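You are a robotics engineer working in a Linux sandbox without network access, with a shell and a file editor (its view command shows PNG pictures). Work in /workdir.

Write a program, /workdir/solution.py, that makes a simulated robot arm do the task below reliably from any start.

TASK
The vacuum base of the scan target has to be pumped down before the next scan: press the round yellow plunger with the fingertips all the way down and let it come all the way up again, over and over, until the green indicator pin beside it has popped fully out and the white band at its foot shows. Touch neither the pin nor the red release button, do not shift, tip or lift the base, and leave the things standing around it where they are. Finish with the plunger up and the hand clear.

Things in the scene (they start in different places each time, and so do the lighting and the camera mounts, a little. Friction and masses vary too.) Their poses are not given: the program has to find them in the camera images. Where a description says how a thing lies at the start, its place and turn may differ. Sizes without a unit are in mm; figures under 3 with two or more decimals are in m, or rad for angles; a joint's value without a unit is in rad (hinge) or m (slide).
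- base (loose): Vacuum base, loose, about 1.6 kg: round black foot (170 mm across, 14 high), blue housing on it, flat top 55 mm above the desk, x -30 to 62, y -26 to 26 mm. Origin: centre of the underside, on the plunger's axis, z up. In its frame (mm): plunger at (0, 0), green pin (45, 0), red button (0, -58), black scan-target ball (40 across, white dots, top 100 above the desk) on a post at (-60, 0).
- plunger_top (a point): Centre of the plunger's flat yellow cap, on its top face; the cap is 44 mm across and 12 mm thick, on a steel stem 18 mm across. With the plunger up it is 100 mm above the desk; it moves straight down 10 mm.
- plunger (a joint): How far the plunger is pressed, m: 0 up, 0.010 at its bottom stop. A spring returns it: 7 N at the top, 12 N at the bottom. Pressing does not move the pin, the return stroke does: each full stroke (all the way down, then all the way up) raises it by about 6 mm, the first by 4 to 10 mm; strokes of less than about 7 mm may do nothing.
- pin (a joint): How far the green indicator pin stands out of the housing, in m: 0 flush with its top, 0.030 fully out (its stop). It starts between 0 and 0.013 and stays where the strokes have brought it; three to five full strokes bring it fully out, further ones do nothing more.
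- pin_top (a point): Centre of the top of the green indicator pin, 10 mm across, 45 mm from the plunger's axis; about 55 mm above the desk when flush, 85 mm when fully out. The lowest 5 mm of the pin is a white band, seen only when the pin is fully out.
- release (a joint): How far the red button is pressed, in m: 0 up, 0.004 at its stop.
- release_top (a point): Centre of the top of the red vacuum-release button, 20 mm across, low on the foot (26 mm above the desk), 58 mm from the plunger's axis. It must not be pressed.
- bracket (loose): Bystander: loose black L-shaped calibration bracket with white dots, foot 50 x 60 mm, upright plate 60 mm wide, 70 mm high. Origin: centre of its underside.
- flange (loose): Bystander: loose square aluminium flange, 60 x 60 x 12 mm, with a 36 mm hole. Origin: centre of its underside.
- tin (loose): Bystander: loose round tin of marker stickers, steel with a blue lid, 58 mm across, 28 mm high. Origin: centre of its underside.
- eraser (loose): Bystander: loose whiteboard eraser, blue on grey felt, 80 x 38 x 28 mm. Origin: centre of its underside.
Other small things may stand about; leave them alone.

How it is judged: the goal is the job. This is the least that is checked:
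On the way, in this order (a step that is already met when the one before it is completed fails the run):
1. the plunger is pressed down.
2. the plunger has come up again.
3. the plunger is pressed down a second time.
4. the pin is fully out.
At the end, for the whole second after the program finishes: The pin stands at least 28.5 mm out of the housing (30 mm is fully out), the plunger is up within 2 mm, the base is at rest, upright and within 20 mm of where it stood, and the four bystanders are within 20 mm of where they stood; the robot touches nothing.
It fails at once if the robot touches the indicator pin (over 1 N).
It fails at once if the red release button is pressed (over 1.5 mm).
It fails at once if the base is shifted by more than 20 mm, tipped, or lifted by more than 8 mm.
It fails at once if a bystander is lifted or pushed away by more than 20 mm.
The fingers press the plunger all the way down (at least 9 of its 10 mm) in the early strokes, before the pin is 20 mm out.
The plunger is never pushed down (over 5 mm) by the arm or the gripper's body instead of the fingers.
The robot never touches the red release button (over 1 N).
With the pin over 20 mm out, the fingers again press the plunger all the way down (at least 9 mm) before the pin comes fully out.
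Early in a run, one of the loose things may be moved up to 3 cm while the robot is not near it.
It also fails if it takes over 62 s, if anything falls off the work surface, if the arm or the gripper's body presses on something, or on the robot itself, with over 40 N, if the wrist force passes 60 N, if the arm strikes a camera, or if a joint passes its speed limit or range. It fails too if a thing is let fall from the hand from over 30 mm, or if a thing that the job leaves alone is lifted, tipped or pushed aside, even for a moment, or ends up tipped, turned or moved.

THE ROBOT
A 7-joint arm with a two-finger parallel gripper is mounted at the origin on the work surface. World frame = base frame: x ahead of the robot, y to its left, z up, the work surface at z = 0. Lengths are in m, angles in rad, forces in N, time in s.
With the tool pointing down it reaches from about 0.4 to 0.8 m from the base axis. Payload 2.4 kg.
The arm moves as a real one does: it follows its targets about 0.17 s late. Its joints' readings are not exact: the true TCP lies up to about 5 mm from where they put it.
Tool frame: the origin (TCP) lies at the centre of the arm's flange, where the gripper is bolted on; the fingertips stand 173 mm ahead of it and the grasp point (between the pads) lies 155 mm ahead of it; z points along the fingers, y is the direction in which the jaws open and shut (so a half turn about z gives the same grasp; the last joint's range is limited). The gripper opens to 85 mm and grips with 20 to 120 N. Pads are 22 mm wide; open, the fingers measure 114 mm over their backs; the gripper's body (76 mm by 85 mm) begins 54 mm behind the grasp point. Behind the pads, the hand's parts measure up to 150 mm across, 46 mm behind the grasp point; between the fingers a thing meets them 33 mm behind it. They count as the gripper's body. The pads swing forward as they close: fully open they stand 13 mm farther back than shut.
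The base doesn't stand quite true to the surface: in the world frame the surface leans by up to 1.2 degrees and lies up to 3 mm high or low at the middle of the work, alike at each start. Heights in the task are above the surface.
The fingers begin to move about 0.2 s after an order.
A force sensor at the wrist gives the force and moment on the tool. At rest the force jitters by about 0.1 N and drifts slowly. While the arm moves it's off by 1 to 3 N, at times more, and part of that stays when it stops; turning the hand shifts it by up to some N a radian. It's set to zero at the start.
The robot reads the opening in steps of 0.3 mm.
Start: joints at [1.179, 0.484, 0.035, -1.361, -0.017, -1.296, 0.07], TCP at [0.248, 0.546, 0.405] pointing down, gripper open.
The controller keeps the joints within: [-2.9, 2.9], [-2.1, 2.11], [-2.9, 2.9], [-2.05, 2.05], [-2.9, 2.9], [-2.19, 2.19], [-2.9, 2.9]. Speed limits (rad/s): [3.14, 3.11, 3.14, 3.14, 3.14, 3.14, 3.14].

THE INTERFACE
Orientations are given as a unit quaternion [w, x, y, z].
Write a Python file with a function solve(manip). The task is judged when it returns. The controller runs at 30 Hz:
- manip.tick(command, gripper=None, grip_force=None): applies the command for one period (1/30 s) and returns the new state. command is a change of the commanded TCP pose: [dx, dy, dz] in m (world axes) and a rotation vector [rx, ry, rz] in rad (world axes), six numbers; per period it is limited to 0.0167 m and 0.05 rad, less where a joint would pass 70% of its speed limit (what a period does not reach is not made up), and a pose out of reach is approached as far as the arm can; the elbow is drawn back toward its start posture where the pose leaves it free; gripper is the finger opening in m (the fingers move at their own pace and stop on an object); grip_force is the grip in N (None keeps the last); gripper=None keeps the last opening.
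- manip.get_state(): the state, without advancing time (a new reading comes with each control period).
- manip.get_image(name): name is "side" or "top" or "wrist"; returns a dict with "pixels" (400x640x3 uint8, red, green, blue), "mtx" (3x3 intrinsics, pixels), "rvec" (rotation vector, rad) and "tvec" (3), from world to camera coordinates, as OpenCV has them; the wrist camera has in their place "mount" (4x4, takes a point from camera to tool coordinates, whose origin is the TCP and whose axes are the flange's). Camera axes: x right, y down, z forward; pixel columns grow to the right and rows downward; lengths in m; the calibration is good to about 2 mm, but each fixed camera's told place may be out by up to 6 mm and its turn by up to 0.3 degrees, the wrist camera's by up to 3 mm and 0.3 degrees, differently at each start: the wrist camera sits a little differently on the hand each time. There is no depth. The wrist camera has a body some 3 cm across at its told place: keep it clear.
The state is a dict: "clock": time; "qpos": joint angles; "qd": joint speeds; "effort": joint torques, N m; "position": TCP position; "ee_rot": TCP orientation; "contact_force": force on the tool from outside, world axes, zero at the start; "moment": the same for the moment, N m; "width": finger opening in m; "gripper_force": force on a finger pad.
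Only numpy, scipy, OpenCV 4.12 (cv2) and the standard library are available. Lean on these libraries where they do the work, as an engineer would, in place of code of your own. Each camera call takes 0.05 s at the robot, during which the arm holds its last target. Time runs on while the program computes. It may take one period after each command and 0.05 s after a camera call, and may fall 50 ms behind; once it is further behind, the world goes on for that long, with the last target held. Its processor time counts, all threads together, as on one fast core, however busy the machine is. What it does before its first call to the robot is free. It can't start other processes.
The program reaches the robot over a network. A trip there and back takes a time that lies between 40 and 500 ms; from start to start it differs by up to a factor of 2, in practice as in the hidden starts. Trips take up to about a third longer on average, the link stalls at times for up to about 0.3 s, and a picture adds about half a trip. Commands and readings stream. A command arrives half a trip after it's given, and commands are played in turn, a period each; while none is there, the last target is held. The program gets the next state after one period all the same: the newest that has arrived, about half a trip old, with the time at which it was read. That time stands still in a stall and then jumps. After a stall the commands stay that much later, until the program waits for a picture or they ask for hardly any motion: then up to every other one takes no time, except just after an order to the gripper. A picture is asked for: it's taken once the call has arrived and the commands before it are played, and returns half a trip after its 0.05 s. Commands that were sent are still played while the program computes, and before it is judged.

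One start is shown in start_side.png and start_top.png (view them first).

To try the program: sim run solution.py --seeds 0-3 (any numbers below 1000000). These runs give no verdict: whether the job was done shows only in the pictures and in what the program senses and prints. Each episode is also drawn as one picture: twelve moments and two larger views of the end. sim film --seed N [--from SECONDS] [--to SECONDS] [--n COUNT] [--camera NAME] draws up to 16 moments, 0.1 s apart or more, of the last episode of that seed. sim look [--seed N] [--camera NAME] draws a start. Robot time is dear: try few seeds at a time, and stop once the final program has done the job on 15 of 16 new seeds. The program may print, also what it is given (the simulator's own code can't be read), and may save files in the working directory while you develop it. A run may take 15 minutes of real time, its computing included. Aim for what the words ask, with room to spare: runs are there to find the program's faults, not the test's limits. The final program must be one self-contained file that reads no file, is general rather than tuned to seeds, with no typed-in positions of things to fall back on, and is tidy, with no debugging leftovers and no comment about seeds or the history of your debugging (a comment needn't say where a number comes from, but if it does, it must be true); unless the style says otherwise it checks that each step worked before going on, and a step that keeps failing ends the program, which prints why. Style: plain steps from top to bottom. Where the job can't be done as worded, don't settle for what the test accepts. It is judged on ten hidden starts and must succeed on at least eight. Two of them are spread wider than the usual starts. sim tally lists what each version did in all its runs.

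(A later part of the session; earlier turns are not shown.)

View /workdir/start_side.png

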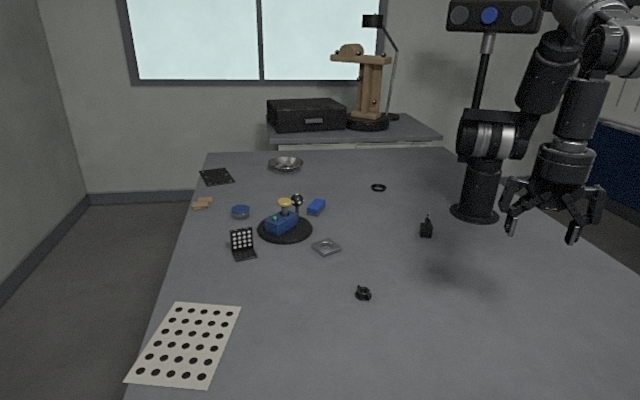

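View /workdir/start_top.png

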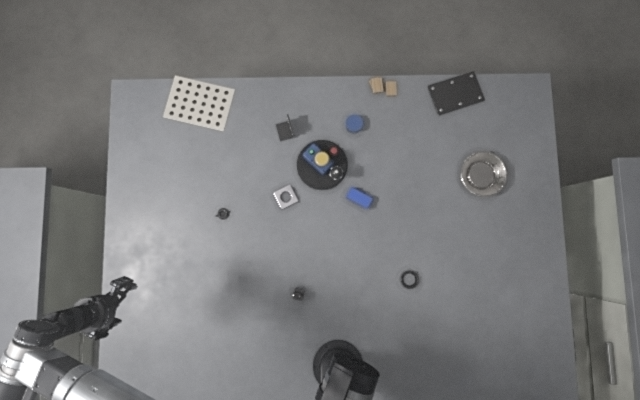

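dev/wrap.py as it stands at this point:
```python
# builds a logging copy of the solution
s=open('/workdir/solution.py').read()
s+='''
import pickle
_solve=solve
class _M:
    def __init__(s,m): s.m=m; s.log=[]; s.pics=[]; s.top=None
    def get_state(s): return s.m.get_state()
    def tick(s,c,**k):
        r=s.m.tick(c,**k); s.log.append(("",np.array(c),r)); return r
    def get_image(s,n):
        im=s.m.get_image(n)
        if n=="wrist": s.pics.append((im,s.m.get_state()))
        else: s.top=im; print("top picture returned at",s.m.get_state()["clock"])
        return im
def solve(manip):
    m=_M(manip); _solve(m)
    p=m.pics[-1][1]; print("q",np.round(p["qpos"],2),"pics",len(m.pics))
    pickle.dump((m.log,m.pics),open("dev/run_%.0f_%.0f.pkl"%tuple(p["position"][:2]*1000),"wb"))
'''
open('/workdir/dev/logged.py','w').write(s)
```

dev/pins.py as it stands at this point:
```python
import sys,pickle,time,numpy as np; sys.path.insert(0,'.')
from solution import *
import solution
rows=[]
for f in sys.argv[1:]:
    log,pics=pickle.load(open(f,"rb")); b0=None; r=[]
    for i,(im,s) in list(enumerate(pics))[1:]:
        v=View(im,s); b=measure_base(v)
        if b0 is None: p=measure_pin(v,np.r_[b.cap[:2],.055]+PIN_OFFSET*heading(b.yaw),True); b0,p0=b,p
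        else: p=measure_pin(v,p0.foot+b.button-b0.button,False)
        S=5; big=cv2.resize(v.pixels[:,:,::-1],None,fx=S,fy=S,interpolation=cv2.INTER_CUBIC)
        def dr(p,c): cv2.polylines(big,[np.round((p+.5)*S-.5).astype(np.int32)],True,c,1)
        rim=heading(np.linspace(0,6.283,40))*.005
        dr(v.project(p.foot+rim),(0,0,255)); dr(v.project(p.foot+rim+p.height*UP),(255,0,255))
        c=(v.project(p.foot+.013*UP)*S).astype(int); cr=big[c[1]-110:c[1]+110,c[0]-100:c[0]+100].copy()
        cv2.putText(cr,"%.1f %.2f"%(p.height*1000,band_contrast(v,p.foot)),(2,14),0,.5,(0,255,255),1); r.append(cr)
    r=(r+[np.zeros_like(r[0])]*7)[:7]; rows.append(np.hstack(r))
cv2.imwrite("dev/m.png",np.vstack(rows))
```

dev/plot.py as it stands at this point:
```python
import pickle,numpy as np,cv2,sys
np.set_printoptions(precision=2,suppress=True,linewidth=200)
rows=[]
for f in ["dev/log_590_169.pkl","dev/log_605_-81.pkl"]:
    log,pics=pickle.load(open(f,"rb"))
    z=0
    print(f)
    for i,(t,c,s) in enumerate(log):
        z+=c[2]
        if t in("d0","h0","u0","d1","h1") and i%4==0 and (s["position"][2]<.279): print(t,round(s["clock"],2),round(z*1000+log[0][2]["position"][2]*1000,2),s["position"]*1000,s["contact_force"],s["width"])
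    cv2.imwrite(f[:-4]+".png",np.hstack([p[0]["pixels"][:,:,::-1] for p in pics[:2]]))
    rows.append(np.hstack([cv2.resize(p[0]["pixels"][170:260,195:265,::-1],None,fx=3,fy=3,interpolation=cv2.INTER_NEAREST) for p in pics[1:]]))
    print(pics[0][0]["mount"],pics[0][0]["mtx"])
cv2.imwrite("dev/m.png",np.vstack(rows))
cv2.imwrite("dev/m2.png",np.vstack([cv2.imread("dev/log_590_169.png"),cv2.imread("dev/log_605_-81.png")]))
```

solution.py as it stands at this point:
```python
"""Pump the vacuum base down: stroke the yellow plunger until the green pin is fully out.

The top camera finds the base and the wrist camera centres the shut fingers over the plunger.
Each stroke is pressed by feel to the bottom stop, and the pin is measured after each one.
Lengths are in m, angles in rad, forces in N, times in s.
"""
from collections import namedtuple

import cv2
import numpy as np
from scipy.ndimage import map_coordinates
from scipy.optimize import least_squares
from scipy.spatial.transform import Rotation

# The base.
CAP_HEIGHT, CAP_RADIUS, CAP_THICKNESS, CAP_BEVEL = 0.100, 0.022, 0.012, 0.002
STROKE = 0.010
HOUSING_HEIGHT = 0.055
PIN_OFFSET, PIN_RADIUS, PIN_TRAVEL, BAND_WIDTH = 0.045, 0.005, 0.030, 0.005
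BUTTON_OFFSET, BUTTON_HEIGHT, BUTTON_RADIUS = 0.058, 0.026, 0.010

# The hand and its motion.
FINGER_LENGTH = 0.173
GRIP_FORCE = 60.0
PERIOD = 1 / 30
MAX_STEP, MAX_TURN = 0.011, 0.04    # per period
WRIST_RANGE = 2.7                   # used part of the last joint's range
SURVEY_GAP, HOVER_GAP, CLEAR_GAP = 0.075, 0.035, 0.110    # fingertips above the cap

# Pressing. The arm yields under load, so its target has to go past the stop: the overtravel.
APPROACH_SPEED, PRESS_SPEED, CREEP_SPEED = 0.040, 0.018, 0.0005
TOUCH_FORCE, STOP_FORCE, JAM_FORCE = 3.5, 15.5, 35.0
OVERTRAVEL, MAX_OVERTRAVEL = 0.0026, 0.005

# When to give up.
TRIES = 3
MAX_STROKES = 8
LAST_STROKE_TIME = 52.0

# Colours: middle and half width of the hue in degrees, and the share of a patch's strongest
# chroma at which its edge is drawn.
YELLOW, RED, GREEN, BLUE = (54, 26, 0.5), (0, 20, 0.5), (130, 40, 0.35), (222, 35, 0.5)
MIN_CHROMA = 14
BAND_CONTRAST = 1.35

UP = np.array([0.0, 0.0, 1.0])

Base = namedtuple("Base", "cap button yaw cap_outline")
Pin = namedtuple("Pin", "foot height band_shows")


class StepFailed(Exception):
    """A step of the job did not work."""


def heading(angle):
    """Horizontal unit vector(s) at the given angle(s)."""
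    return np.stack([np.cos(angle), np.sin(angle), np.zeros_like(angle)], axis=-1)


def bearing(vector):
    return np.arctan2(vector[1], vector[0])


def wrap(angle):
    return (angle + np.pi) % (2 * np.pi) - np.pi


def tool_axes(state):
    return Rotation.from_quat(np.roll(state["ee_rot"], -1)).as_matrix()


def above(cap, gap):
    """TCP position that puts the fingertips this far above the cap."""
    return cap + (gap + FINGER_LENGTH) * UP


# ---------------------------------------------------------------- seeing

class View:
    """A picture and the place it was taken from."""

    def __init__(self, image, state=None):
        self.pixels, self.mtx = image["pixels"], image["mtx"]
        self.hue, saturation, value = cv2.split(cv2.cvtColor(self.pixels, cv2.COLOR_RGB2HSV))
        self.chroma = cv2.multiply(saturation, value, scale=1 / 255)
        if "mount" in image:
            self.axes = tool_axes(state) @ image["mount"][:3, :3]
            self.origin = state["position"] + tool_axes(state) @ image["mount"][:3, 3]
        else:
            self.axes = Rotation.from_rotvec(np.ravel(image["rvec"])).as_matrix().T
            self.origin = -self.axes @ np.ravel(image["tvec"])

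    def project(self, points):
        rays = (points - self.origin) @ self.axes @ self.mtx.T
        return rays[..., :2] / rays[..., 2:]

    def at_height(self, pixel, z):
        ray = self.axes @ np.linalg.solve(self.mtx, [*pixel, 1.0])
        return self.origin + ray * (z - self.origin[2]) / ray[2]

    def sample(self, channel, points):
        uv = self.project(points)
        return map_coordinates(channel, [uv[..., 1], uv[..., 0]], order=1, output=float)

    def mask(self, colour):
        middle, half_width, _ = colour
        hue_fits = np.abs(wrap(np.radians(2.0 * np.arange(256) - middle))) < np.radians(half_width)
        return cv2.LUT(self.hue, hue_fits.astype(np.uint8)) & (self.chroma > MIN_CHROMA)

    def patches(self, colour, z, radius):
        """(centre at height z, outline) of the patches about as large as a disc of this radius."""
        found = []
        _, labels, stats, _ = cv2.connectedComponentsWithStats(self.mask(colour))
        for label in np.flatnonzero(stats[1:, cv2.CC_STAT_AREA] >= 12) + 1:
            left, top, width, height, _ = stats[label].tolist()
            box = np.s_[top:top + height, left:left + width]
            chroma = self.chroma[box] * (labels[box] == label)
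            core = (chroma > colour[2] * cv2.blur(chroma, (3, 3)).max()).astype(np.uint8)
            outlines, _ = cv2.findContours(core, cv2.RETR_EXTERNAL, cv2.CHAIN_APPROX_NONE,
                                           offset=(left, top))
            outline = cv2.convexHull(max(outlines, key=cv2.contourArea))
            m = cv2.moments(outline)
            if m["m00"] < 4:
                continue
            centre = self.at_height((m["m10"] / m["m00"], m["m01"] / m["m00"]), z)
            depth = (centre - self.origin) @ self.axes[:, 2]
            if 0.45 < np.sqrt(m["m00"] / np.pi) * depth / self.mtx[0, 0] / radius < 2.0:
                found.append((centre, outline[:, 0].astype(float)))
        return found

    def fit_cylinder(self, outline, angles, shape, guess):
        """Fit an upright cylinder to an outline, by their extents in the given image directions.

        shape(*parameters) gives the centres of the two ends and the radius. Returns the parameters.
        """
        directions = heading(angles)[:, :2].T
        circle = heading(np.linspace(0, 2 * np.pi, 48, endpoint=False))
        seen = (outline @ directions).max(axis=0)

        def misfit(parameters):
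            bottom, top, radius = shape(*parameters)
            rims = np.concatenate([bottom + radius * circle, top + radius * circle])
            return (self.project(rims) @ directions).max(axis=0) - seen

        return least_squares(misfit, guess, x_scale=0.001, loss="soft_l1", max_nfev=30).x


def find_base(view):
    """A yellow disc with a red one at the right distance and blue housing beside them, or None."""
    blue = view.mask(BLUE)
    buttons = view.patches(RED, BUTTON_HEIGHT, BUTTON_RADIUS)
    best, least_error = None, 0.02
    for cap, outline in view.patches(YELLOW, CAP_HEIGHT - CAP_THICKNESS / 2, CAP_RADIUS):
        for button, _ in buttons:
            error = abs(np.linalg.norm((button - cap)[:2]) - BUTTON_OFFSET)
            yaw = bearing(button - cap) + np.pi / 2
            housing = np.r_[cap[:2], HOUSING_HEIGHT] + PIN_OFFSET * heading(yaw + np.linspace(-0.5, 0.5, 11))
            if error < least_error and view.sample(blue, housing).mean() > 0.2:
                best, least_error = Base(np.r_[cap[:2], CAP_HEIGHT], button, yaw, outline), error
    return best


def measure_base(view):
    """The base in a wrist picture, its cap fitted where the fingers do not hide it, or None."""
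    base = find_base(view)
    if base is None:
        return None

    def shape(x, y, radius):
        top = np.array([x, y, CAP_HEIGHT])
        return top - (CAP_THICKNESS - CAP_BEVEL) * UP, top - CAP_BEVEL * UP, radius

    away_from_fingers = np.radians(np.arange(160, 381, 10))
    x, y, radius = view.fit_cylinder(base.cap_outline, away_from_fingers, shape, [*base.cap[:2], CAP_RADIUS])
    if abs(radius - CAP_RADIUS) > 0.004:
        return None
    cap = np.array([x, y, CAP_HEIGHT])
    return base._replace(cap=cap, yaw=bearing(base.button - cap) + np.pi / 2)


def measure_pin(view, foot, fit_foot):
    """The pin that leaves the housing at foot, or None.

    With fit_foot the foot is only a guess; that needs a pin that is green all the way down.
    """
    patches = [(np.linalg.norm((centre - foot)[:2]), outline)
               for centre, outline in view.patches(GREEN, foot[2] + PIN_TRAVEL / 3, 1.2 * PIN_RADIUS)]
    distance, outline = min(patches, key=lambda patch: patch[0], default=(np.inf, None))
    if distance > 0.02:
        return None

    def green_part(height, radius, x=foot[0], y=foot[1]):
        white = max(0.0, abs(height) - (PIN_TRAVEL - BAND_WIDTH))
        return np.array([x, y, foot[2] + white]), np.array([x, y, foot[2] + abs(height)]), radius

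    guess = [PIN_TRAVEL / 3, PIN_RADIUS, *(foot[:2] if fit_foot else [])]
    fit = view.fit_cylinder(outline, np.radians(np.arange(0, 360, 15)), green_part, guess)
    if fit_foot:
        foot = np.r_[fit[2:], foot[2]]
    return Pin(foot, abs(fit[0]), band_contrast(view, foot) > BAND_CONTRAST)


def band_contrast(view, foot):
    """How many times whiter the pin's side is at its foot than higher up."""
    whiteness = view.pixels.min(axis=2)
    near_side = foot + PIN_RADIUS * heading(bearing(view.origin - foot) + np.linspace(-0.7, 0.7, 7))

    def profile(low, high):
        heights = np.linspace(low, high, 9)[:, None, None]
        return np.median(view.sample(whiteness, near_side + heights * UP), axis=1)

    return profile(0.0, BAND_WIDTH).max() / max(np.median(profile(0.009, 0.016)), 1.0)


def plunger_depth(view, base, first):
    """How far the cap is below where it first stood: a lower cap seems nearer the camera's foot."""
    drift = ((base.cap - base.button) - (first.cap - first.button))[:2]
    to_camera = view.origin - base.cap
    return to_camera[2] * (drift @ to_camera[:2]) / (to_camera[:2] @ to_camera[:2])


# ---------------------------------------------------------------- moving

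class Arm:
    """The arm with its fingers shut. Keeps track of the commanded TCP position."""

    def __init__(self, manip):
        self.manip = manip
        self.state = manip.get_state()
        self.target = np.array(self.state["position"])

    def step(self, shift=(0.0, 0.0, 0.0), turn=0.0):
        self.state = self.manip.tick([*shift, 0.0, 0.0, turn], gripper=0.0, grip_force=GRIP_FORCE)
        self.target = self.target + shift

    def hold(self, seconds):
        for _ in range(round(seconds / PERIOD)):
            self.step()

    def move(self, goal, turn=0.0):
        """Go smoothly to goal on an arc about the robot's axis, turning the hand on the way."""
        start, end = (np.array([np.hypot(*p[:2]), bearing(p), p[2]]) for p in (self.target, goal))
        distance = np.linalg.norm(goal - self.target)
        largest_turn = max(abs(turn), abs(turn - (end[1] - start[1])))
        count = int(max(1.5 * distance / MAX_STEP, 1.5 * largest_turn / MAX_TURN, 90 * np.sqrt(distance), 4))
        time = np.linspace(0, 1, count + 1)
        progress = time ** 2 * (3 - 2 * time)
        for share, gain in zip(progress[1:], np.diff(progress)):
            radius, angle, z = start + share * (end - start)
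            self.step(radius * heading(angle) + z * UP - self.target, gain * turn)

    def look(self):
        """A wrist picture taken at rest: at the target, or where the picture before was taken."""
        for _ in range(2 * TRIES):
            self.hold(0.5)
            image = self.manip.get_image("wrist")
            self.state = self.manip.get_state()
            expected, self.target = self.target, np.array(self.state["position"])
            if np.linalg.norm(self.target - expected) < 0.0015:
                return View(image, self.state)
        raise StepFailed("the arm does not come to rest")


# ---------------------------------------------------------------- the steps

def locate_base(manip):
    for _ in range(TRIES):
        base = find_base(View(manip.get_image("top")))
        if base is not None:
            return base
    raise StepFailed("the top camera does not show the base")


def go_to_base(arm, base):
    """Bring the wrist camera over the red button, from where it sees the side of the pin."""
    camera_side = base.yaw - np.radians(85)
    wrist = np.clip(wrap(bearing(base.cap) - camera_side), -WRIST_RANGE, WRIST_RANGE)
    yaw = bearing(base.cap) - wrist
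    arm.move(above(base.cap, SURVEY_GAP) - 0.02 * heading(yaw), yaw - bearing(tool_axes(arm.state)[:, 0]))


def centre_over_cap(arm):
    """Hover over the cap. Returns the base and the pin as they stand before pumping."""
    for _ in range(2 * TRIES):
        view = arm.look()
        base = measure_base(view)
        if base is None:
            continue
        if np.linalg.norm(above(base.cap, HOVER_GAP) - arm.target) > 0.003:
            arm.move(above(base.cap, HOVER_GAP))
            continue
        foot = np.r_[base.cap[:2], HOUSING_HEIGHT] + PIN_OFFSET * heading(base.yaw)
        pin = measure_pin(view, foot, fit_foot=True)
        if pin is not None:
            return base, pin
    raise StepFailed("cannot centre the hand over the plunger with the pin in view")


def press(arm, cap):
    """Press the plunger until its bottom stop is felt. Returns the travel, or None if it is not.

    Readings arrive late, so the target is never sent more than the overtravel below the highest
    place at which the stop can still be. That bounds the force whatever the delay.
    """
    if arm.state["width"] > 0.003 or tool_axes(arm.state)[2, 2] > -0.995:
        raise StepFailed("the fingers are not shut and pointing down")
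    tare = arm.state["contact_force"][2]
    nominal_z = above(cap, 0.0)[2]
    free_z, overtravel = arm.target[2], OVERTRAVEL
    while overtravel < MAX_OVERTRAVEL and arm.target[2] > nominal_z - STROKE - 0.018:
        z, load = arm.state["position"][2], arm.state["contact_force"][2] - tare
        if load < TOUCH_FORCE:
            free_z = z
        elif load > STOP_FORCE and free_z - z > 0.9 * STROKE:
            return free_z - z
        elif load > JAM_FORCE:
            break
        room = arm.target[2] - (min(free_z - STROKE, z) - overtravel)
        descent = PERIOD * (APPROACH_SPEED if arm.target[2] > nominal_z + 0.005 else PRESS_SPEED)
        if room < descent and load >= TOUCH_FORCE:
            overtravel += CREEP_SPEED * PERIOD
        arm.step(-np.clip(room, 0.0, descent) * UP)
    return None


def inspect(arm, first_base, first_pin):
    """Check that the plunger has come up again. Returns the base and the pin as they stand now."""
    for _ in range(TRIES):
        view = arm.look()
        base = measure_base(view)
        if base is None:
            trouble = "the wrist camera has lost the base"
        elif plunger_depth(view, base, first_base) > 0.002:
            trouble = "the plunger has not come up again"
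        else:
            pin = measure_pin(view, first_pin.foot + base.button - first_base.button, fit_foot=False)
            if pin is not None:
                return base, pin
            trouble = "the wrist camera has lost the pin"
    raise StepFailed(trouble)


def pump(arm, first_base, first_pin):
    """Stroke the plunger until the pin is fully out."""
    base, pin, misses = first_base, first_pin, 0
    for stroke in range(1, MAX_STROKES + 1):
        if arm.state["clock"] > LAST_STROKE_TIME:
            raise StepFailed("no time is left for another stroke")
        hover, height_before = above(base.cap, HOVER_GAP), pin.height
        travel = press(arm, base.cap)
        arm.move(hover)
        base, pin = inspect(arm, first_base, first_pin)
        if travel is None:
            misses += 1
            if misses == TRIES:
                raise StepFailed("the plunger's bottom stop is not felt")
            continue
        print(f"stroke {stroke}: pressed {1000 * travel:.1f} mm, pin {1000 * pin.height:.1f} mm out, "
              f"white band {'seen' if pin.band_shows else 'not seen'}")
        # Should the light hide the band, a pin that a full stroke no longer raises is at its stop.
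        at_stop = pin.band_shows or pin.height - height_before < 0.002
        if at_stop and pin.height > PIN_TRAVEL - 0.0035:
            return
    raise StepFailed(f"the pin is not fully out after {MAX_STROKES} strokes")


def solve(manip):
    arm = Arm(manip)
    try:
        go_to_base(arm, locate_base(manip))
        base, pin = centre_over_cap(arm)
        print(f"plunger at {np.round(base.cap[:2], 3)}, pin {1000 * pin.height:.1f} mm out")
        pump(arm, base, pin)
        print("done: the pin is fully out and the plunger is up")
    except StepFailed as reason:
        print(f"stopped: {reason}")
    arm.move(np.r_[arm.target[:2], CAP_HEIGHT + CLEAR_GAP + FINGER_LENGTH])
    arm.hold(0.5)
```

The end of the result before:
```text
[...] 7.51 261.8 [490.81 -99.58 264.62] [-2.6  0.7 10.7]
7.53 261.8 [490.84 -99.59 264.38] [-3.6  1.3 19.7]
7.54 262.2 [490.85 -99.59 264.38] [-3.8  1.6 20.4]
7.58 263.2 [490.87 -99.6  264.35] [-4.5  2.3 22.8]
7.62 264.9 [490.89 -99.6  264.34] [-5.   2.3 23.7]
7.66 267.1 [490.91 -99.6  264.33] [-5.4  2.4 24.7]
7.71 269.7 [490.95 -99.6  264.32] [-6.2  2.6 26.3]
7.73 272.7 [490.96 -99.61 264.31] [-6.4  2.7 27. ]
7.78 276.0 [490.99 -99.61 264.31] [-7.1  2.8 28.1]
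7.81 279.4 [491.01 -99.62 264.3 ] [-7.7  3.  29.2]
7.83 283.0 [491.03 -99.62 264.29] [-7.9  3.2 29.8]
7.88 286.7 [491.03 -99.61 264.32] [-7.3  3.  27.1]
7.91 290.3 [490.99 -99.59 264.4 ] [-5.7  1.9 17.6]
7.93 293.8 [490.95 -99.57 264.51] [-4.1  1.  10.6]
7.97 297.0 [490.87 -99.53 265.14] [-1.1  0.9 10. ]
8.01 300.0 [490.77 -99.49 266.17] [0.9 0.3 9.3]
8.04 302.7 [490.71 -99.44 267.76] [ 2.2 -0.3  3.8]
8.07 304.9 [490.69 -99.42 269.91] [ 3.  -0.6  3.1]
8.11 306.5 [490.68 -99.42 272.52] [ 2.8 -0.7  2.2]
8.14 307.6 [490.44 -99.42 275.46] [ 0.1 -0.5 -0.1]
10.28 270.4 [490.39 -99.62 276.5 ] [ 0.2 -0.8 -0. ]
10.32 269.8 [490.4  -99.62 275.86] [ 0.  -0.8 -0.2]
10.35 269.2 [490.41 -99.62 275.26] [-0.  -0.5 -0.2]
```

```bash
cd /workdir; python3 - <<'E'
s=open('solution.py').read()
def rep(a,b):
    global s
    assert s.count(a)==1,a
    s=s.replace(a,b)
a=s.index("def measure_pin"); b=s.index("def band_contrast")
s=s[:a]+'''def measure_pin(view, base):
    """How far the pin stands out and whether its white band shows, or None."""
    foot = np.r_[base.cap[:2], HOUSING_HEIGHT] + PIN_OFFSET * heading(base.yaw)
    patches = [(np.linalg.norm((centre - foot)[:2]), outline)
               for centre, outline in view.patches(GREEN, HOUSING_HEIGHT + PIN_TRAVEL / 3, 1.2 * PIN_RADIUS)]
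    distance, outline = min(patches, key=lambda patch: patch[0], default=(np.inf, None))
    if distance > 0.02:
        return None

    def green_part(height, radius):
        white = max(0.0, height - (PIN_TRAVEL - BAND_WIDTH))
        return foot + white * UP, foot + height * UP, radius

    all_round = np.radians(np.arange(0, 360, 15))
    height, _ = view.fit_cylinder(outline, all_round, green_part, [PIN_TRAVEL / 3, PIN_RADIUS])
    return Pin(height, band_contrast(view, foot) > BAND_CONTRAST)


'''+s[b:]
rep('"foot height band_shows"','"height band_shows"')
rep("(130, 40, 0.35)","(130, 40, 0.25)")
rep("BAND_CONTRAST = 1.35","BAND_CONTRAST = 1.3")
rep("0.0026, 0.005","0.0018, 0.0045")
rep('''        foot = np.r_[base.cap[:2], HOUSING_HEIGHT] + PIN_OFFSET * heading(base.yaw)
        pin = measure_pin(view, foot, fit_foot=True)
''','''        pin = measure_pin(view, base)
''')
rep("measure_pin(view, first_pin.foot + base.button - first_base.button, fit_foot=False)","measure_pin(view, base)")
rep("def inspect(arm, first_base, first_pin)","def inspect(arm, first_base)")
rep("inspect(arm, first_base, first_pin)","inspect(arm, first_base)")
rep("def pump(arm, first_base, first_pin)","def pump(arm, base, pin)")
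rep("base, pin, misses = first_base, first_pin, 0","first_base, misses = base, 0")
rep('''        # Should the light hide the band, a pin that a full stroke no longer raises is at its stop.
        at_stop = pin.band_shows or pin.height - height_before < 0.002
        if at_stop and pin.height > PIN_TRAVEL - 0.0035:
            return
''','''        if pin.band_shows and pin.height > PIN_TRAVEL - 0.0025:
            return
        # Should shadow hide the band, a high pin that a full stroke no longer raises is at its stop.
        if pin.height > PIN_TRAVEL - 0.004 and pin.height - height_before < 0.002:
            return
''')
rep("a lower cap seems nearer the camera's foot.","a lower cap seems shifted toward the camera.")
open('solution.py','w').write(s)
E
cat > dev/pins.py <<'E'
import sys,pickle,time,numpy as np; sys.path.insert(0,'.')
from solution import *
rows=[]
for f in sys.argv[1:]:
    log,pics=pickle.load(open(f,"rb")); r=[]; b0=None; ds=[]
    for i,(im,s) in list(enumerate(pics))[1:]:
        v=View(im,s); b=measure_base(v); p=measure_pin(v,b); foot=np.r_[b.cap[:2],.055]+PIN_OFFSET*heading(b.yaw)
        b0=b0 or b; ds.append(plunger_depth(v,b,b0)*1000)
        S=4; big=cv2.resize(v.pixels[:,:,::-1],None,fx=S,fy=S,interpolation=cv2.INTER_CUBIC)
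        c=(v.project(foot+.013*UP)*S).astype(int); cr=big[c[1]-85:c[1]+85,c[0]-80:c[0]+100].copy()
        cv2.putText(cr,"%.1f %.2f"%(p.height*1000,band_contrast(v,foot)),(2,14),0,.5,(0,255,255),1); r.append(cr)
    print(f,np.round(ds,1),"btn %.1f"%(1000*np.linalg.norm((b.button-b.cap)[:2])),"zmin %.1f"%(1000*min(s["position"][2] for _,_,s in log)))
    r=(r+[np.zeros_like(r[0])]*7)[:7]; rows.append(np.hstack(r))
cv2.imwrite("dev/m.png",np.vstack(rows))
E
mkdir -p dev/old; mv dev/run_* dev/old; python3 dev/wrap.py; sim run dev/logged.py --seeds 7-12;  python3 dev/pins.py dev/run_*.pkl
for i in $(seq 100 147); do sim look --seed $i --camera top >/dev/null; done; python3 -c "
import cv2,numpy as np
ims=[cv2.resize(cv2.imread(f'pics/look_{i}.png')[60:330,170:470],None,fx=.66,fy=.66,interpolation=cv2.INTER_AREA) for i in range(100,148)]
cv2.imwrite('dev/m2.png',np.vstack([np.hstack(ims[i:i+8]) for i in range(0,48,8)]))"
```

View /workdir/dev/m.png

View /workdir/dev/m2.png

```text
seed 7: ran (18.17 s)
  peaks (forces smoothed over 0.04 s; joint_speed as a share of its limit): {'wrist_N': 23.47, 'joint_speed': 0.13}
  printed:
    top picture returned at 0.1167
    plunger at [0.566 0.121], pin 9.2 mm out
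    stroke 1: pressed 10.3 mm, pin 18.5 mm out, white band not seen
    stroke 2: pressed 10.3 mm, pin 25.4 mm out, white band not seen
    stroke 3: pressed 10.1 mm, pin 30.6 mm out, white band seen
    done: the pin is fully out and the plunger is up
    q [ 0.27  0.53 -0.   -1.55  0.   -1.06  0.88] pics 5
seed 8: ran (20.69 s)
  peaks (forces smoothed over 0.04 s; joint_speed as a share of its limit): {'wrist_N': 26.03, 'joint_speed': 0.14}
  printed:
    top picture returned at 0.1333
    plunger at [0.441 0.144], pin 6.1 mm out
    stroke 1: pressed 10.1 mm, pin 12.7 mm out, white band not seen
    stroke 2: pressed 10.1 mm, pin 18.9 mm out, white band not seen
    stroke 3: pressed 10.2 mm, pin 25.4 mm out, white band not seen
    stroke 4: pressed 10.4 mm, pin 30.5 mm out, white band seen
    done: the pin is fully out and the plunger is up
    q [ 0.53  0.35 -0.17 -1.85  0.07 -0.95  0.71] pics 6
seed 9: ran (21.92 s)
  peaks (forces smoothed over 0.04 s; joint_speed as a share of its limit): {'wrist_N': 16.6, 'joint_speed': 0.31}
  printed:
    top picture returned at 0.1167
    plunger at [ 0.603 -0.087], pin 13.4 mm out
    stroke 1: pressed 10.2 mm, pin 18.5 mm out, white band not seen
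    stroke 2: pressed 10.2 mm, pin 23.8 mm out, white band not seen
    stroke 3: pressed 10.1 mm, pin 30.4 mm out, white band seen
    done: the pin is fully out and the plunger is up
    q [-0.1   0.59  0.03 -1.45 -0.02 -1.1  -2.18] pics 5
seed 10: ran (26.23 s)
  peaks (forces smoothed over 0.04 s; joint_speed as a share of its limit): {'wrist_N': 26.79, 'joint_speed': 0.22}
  printed:
    top picture returned at 0.1583
    plunger at [ 0.558 -0.152], pin 4.7 mm out
    stroke 1: pressed 10.6 mm, pin 9.9 mm out, white band not seen
    stroke 2: pressed 10.3 mm, pin 15.9 mm out, white band not seen
    stroke 3: pressed 10.5 mm, pin 23.0 mm out, white band not seen
    stroke 4: pressed 10.3 mm, pin 29.9 mm out, white band seen
    done: the pin is fully out and the plunger is up
    q [-0.17  0.54 -0.05 -1.54  0.03 -1.06  2.73] pics 6
seed 11: ran (23.83 s)
  peaks (forces smoothed over 0.04 s; joint_speed as a share of its limit): {'wrist_N': 26.54, 'joint_speed': 0.22}
  printed:
    top picture returned at 0.175
    plunger at [ 0.507 -0.069], pin 6.1 mm out
    stroke 1: pressed 10.3 mm, pin 10.5 mm out, white band not seen
    stroke 2: pressed 10.5 mm, pin 16.0 mm out, white band not seen
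    stroke 3: pressed 10.3 mm, pin 22.6 mm out, white band not seen
    stroke 4: pressed 10.1 mm, pin 29.5 mm out, white band seen
    done: the pin is fully out and the plunger is up
    q [-0.02  0.41 -0.06 -1.74  0.03 -0.99  2.52] pics 6
seed 12: ran (20.39 s)
  peaks (forces smoothed over 0.04 s; joint_speed as a share of its limit): {'wrist_N': 21.38, 'joint_speed': 0.22}
  printed:
    top picture returned at 0.1417
    plunger at [0.604 0.187], pin 12.9 mm out
    stroke 1: pressed 10.2 mm, pin 18.4 mm out, white band not seen
    stroke 2: pressed 10.4 mm, pin 25.3 mm out, white band not seen
    stroke 3: pressed 10.2 mm, pin 30.7 mm out, white band seen
    done: the pin is fully out and the plunger is up
    q [ 0.33  0.63  0.04 -1.38 -0.03 -1.13  1.55] pics 5
seed 7 drawn, picture: /workdir/pics/film_13_7.png
seed 8 drawn, picture: /workdir/pics/film_13_8.png
seed 9 drawn, picture: /workdir/pics/film_13_9.png
seed 10 drawn, picture: /workdir/pics/film_13_10.png
seed 11 drawn, picture: /workdir/pics/film_13_11.png
seed 12 drawn, picture: /workdir/pics/film_13_12.png
6 run
dev/run_441_144.pkl [ 0.  -0.   0.2  0.2 -0. ] btn 59.5 zmin 263.6
dev/run_507_-69.pkl [ 0.   0.  -0.2 -0.3 -0.5] btn 60.0 zmin 264.0
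dev/run_558_-152.pkl [ 0.   0.1 -0.1  0.2 -0. ] btn 59.1 zmin 264.0
dev/run_566_121.pkl [ 0.  -0.3 -0.2 -0.5] btn 59.3 zmin 262.6
dev/run_603_-87.pkl [ 0.   0.3  0.  -0.1] btn 59.3 zmin 263.4
dev/run_604_187.pkl [ 0.  -0.2  0.1  0.1] btn 59.1 zmin 262.0
[ WARN:0@0.011] global loadsave.cpp:275 findDecoder imread_('pics/look_100.png'): can't open/read file: check file path/integrity
Traceback (most recent call last):
  File "<string>", line 3, in <module>
    ims=[cv2.resize(cv2.imread(f'pics/look_{i}.png')[60:330,170:470],None,fx=.66,fy=.66,interpolation=cv2.INTER_AREA) for i in range(100,148)]
                    ~~~~~~~~~~~~~~~~~~~~~~~~~~~~~~~~^^^^^^^^^^^^^^^^
TypeError: 'NoneType' object is not subscriptable
```

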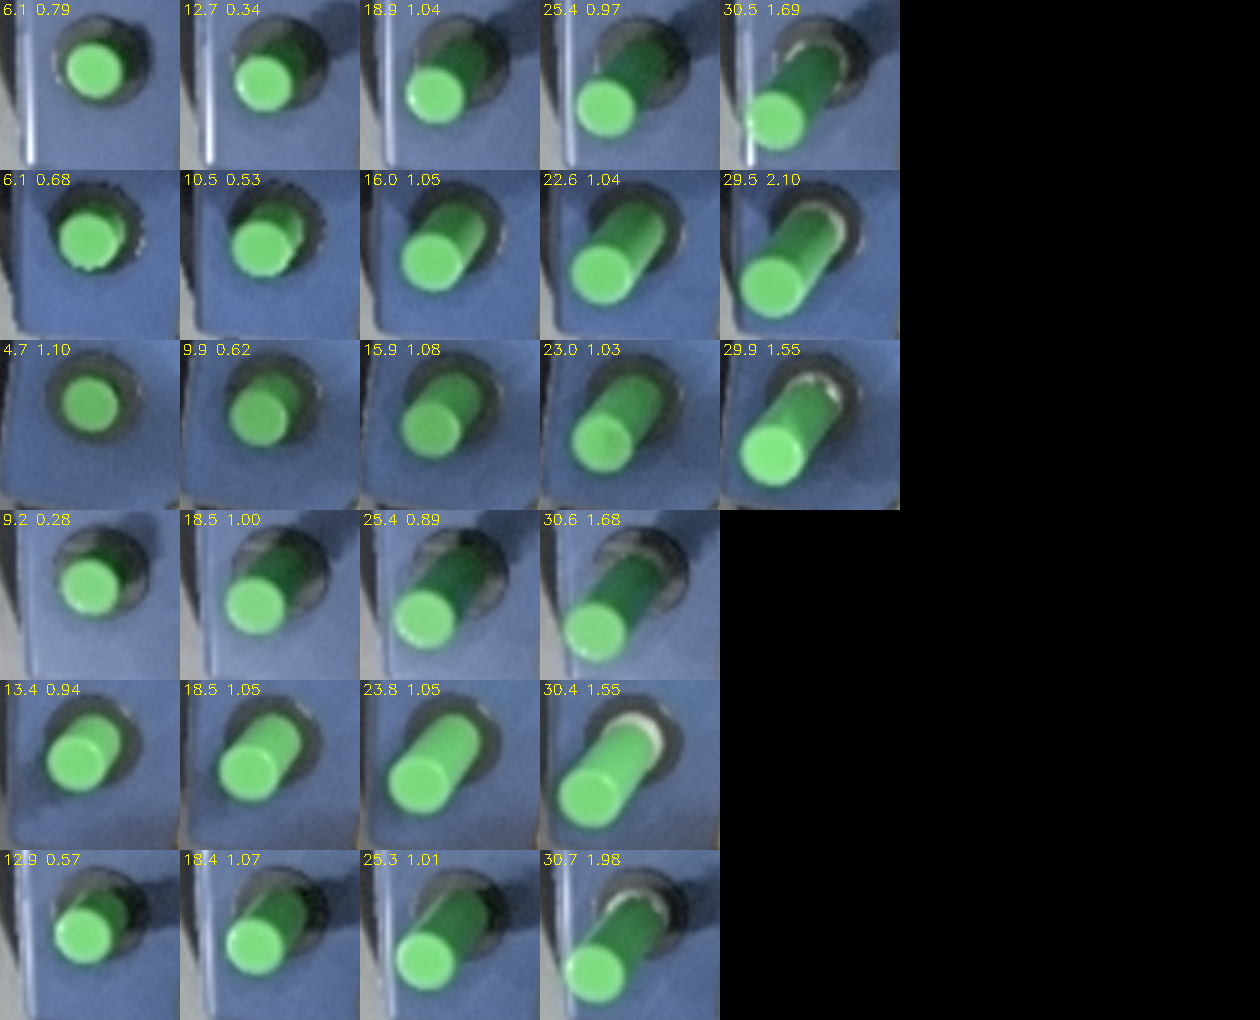

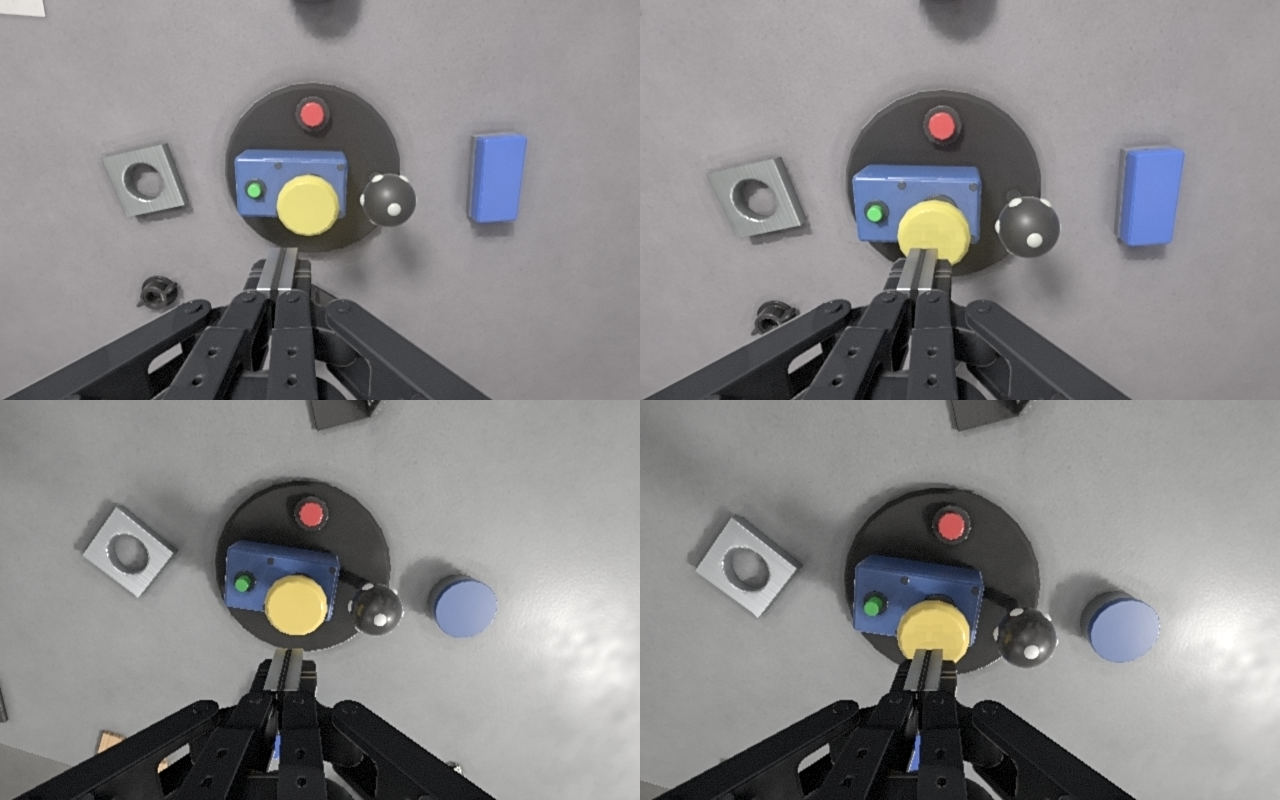

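```bash
cd /workdir; cat > dev/tops.py <<'E'
import sys,glob,re,numpy as np; sys.path.insert(0,'.')
from solution import *
fs=sorted(glob.glob("pics/look_*.png"),key=lambda f:int(re.findall(r"\d+",f)[0]))[6:]
K=np.array([[377.1,0,324.3],[0,377.1,200.3],[0,0,1]]); cr=[]
for i,f in enumerate(fs):
    im=cv2.imread(f); v=View(dict(pixels=np.ascontiguousarray(im[:,:,::-1]),mtx=K,rvec=np.array([2.16,-2.1749,.129]),tvec=np.array([.0207,.5414,1.1664])))
    b=find_base(v)
    if b is None: print(100+i,f,"NONE"); cr.append(cv2.resize(im,(150,150))); continue
    u=v.project(b.cap).astype(int); ub=v.project(b.button).astype(int)
    print(100+i,b.cap[:2].round(2),"r %.2f wrist %.2f"%(np.hypot(*b.cap[:2]),wrap(bearing(b.cap)-b.yaw+np.radians(85))),"btn %.0f"%(1000*np.linalg.norm((b.cap-b.button)[:2])),"chroma",v.chroma[u[1],u[0]],v.chroma[ub[1],ub[0]],"hue",2*int(v.hue[u[1],u[0]]),2*int(v.hue[ub[1],ub[0]]))
    cv2.line(im,tuple(u.tolist()),tuple(v.project(np.r_[b.cap[:2],.055]+.035*heading(b.yaw)).astype(int).tolist()),(255,0,255))
    cr.append(cv2.resize(im[u[1]-37:u[1]+38,u[0]-37:u[0]+38],(150,150)))
cv2.imwrite('dev/m2.png',np.vstack([np.hstack(cr[i:i+8]) for i in range(0,48,8)]))
E
python3 dev/tops.py
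```

View /workdir/dev/m2.png

```text
100 [0.66 0.09] r 0.66 wrist -1.36 btn 55 chroma 79 60 hue 52 0
101 [ 0.7  -0.04] r 0.70 wrist 1.01 btn 59 chroma 84 49 hue 46 0
102 [ 0.51 -0.07] r 0.52 wrist -1.10 btn 56 chroma 75 55 hue 52 0
103 [ 0.52 -0.18] r 0.55 wrist 1.76 btn 56 chroma 82 48 hue 48 2
104 [ 0.59 -0.01] r 0.59 wrist -2.11 btn 58 chroma 78 67 hue 52 0
105 [0.5 0.2] r 0.54 wrist 2.48 btn 61 chroma 78 67 hue 48 0
106 [ 0.5  -0.12] r 0.51 wrist 1.89 btn 59 chroma 73 36 hue 48 0
107 [0.68 0.07] r 0.68 wrist 2.43 btn 59 chroma 75 46 hue 48 2
108 [0.62 0.06] r 0.63 wrist 0.06 btn 53 chroma 72 67 hue 50 0
109 [0.5  0.21] r 0.54 wrist 1.56 btn 57 chroma 86 62 hue 48 0
110 [0.62 0.  ] r 0.62 wrist -0.31 btn 53 chroma 78 64 hue 46 0
111 [ 0.6  -0.17] r 0.63 wrist 2.72 btn 58 chroma 82 69 hue 44 0
112 [0.5  0.12] r 0.51 wrist -2.71 btn 58 chroma 78 67 hue 46 0
113 [ 0.49 -0.03] r 0.49 wrist -0.91 btn 54 chroma 77 65 hue 46 0
114 [ 0.54 -0.12] r 0.56 wrist 3.10 btn 58 chroma 71 53 hue 54 0
115 [0.48 0.14] r 0.50 wrist 1.13 btn 60 chroma 72 53 hue 48 0
116 [0.5  0.07] r 0.50 wrist 2.00 btn 59 chroma 79 45 hue 44 2
117 [ 0.56 -0.25] r 0.61 wrist 0.75 btn 55 chroma 83 42 hue 44 2
118 [0.55 0.13] r 0.57 wrist 2.31 btn 60 chroma 78 53 hue 42 0
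119 [0.66 0.1 ] r 0.67 wrist -2.16 btn 56 chroma 83 80 hue 52 0
120 [ 0.62 -0.12] r 0.63 wrist 0.91 btn 54 chroma 82 52 hue 44 0
121 [ 0.58 -0.03] r 0.58 wrist -0.04 btn 53 chroma 74 65 hue 52 0
122 [ 0.49 -0.06] r 0.50 wrist 0.83 btn 57 chroma 69 51 hue 46 0
123 [ 0.46 -0.16] r 0.49 wrist 1.74 btn 56 chroma 80 61 hue 46 0
124 [ 0.54 -0.01] r 0.54 wrist 1.02 btn 60 chroma 74 63 hue 54 0
125 [0.49 0.05] r 0.49 wrist -2.71 btn 58 chroma 68 49 hue 52 0
126 [0.51 0.14] r 0.53 wrist 2.54 btn 58 chroma 87 70 hue 40 0
127 [ 0.52 -0.04] r 0.52 wrist 0.44 btn 55 chroma 74 58 hue 42 0
128 [ 0.56 -0.04] r 0.56 wrist -0.60 btn 59 chroma 77 61 hue 44 0
129 [ 0.59 -0.21] r 0.62 wrist 2.14 btn 58 chroma 79 61 hue 44 0
130 [ 0.43 -0.24] r 0.49 wrist 1.26 btn 55 chroma 70 38 hue 54 2
131 [0.55 0.08] r 0.55 wrist 2.86 btn 59 chroma 74 40 hue 50 0
132 [0.44 0.1 ] r 0.45 wrist 0.75 btn 56 chroma 80 69 hue 52 0
133 [ 0.64 -0.1 ] r 0.65 wrist -1.58 btn 54 chroma 79 61 hue 46 0
134 [0.58 0.1 ] r 0.59 wrist -0.68 btn 55 chroma 81 64 hue 46 0
135 [0.59 0.04] r 0.60 wrist -2.61 btn 59 chroma 74 63 hue 48 0
136 [ 0.51 -0.09] r 0.52 wrist 1.55 btn 56 chroma 75 50 hue 46 0
137 [ 0.69 -0.21] r 0.72 wrist -2.66 btn 59 chroma 81 57 hue 50 0
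138 [0.51 0.03] r 0.51 wrist 0.17 btn 56 chroma 65 51 hue 42 0
139 [0.64 0.06] r 0.65 wrist 0.84 btn 57 chroma 78 45 hue 46 0
140 [ 0.55 -0.01] r 0.55 wrist 1.75 btn 55 chroma 85 50 hue 44 0
141 [0.48 0.25] r 0.54 wrist -1.82 btn 54 chroma 83 59 hue 46 0
142 [ 0.58 -0.1 ] r 0.59 wrist 1.97 btn 59 chroma 80 43 hue 44 2
143 [0.65 0.12] r 0.66 wrist 0.54 btn 57 chroma 74 56 hue 50 0
144 [ 0.61 -0.14] r 0.62 wrist 2.12 btn 57 chroma 77 48 hue 44 0
145 [0.65 0.01] r 0.65 wrist 0.24 btn 52 chroma 79 71 hue 52 0
146 [ 0.52 -0.12] r 0.54 wrist 2.60 btn 59 chroma 68 61 hue 52 0
147 [0.59 0.05] r 0.59 wrist -0.40 btn 54 chroma 83 64 hue 44 0
```

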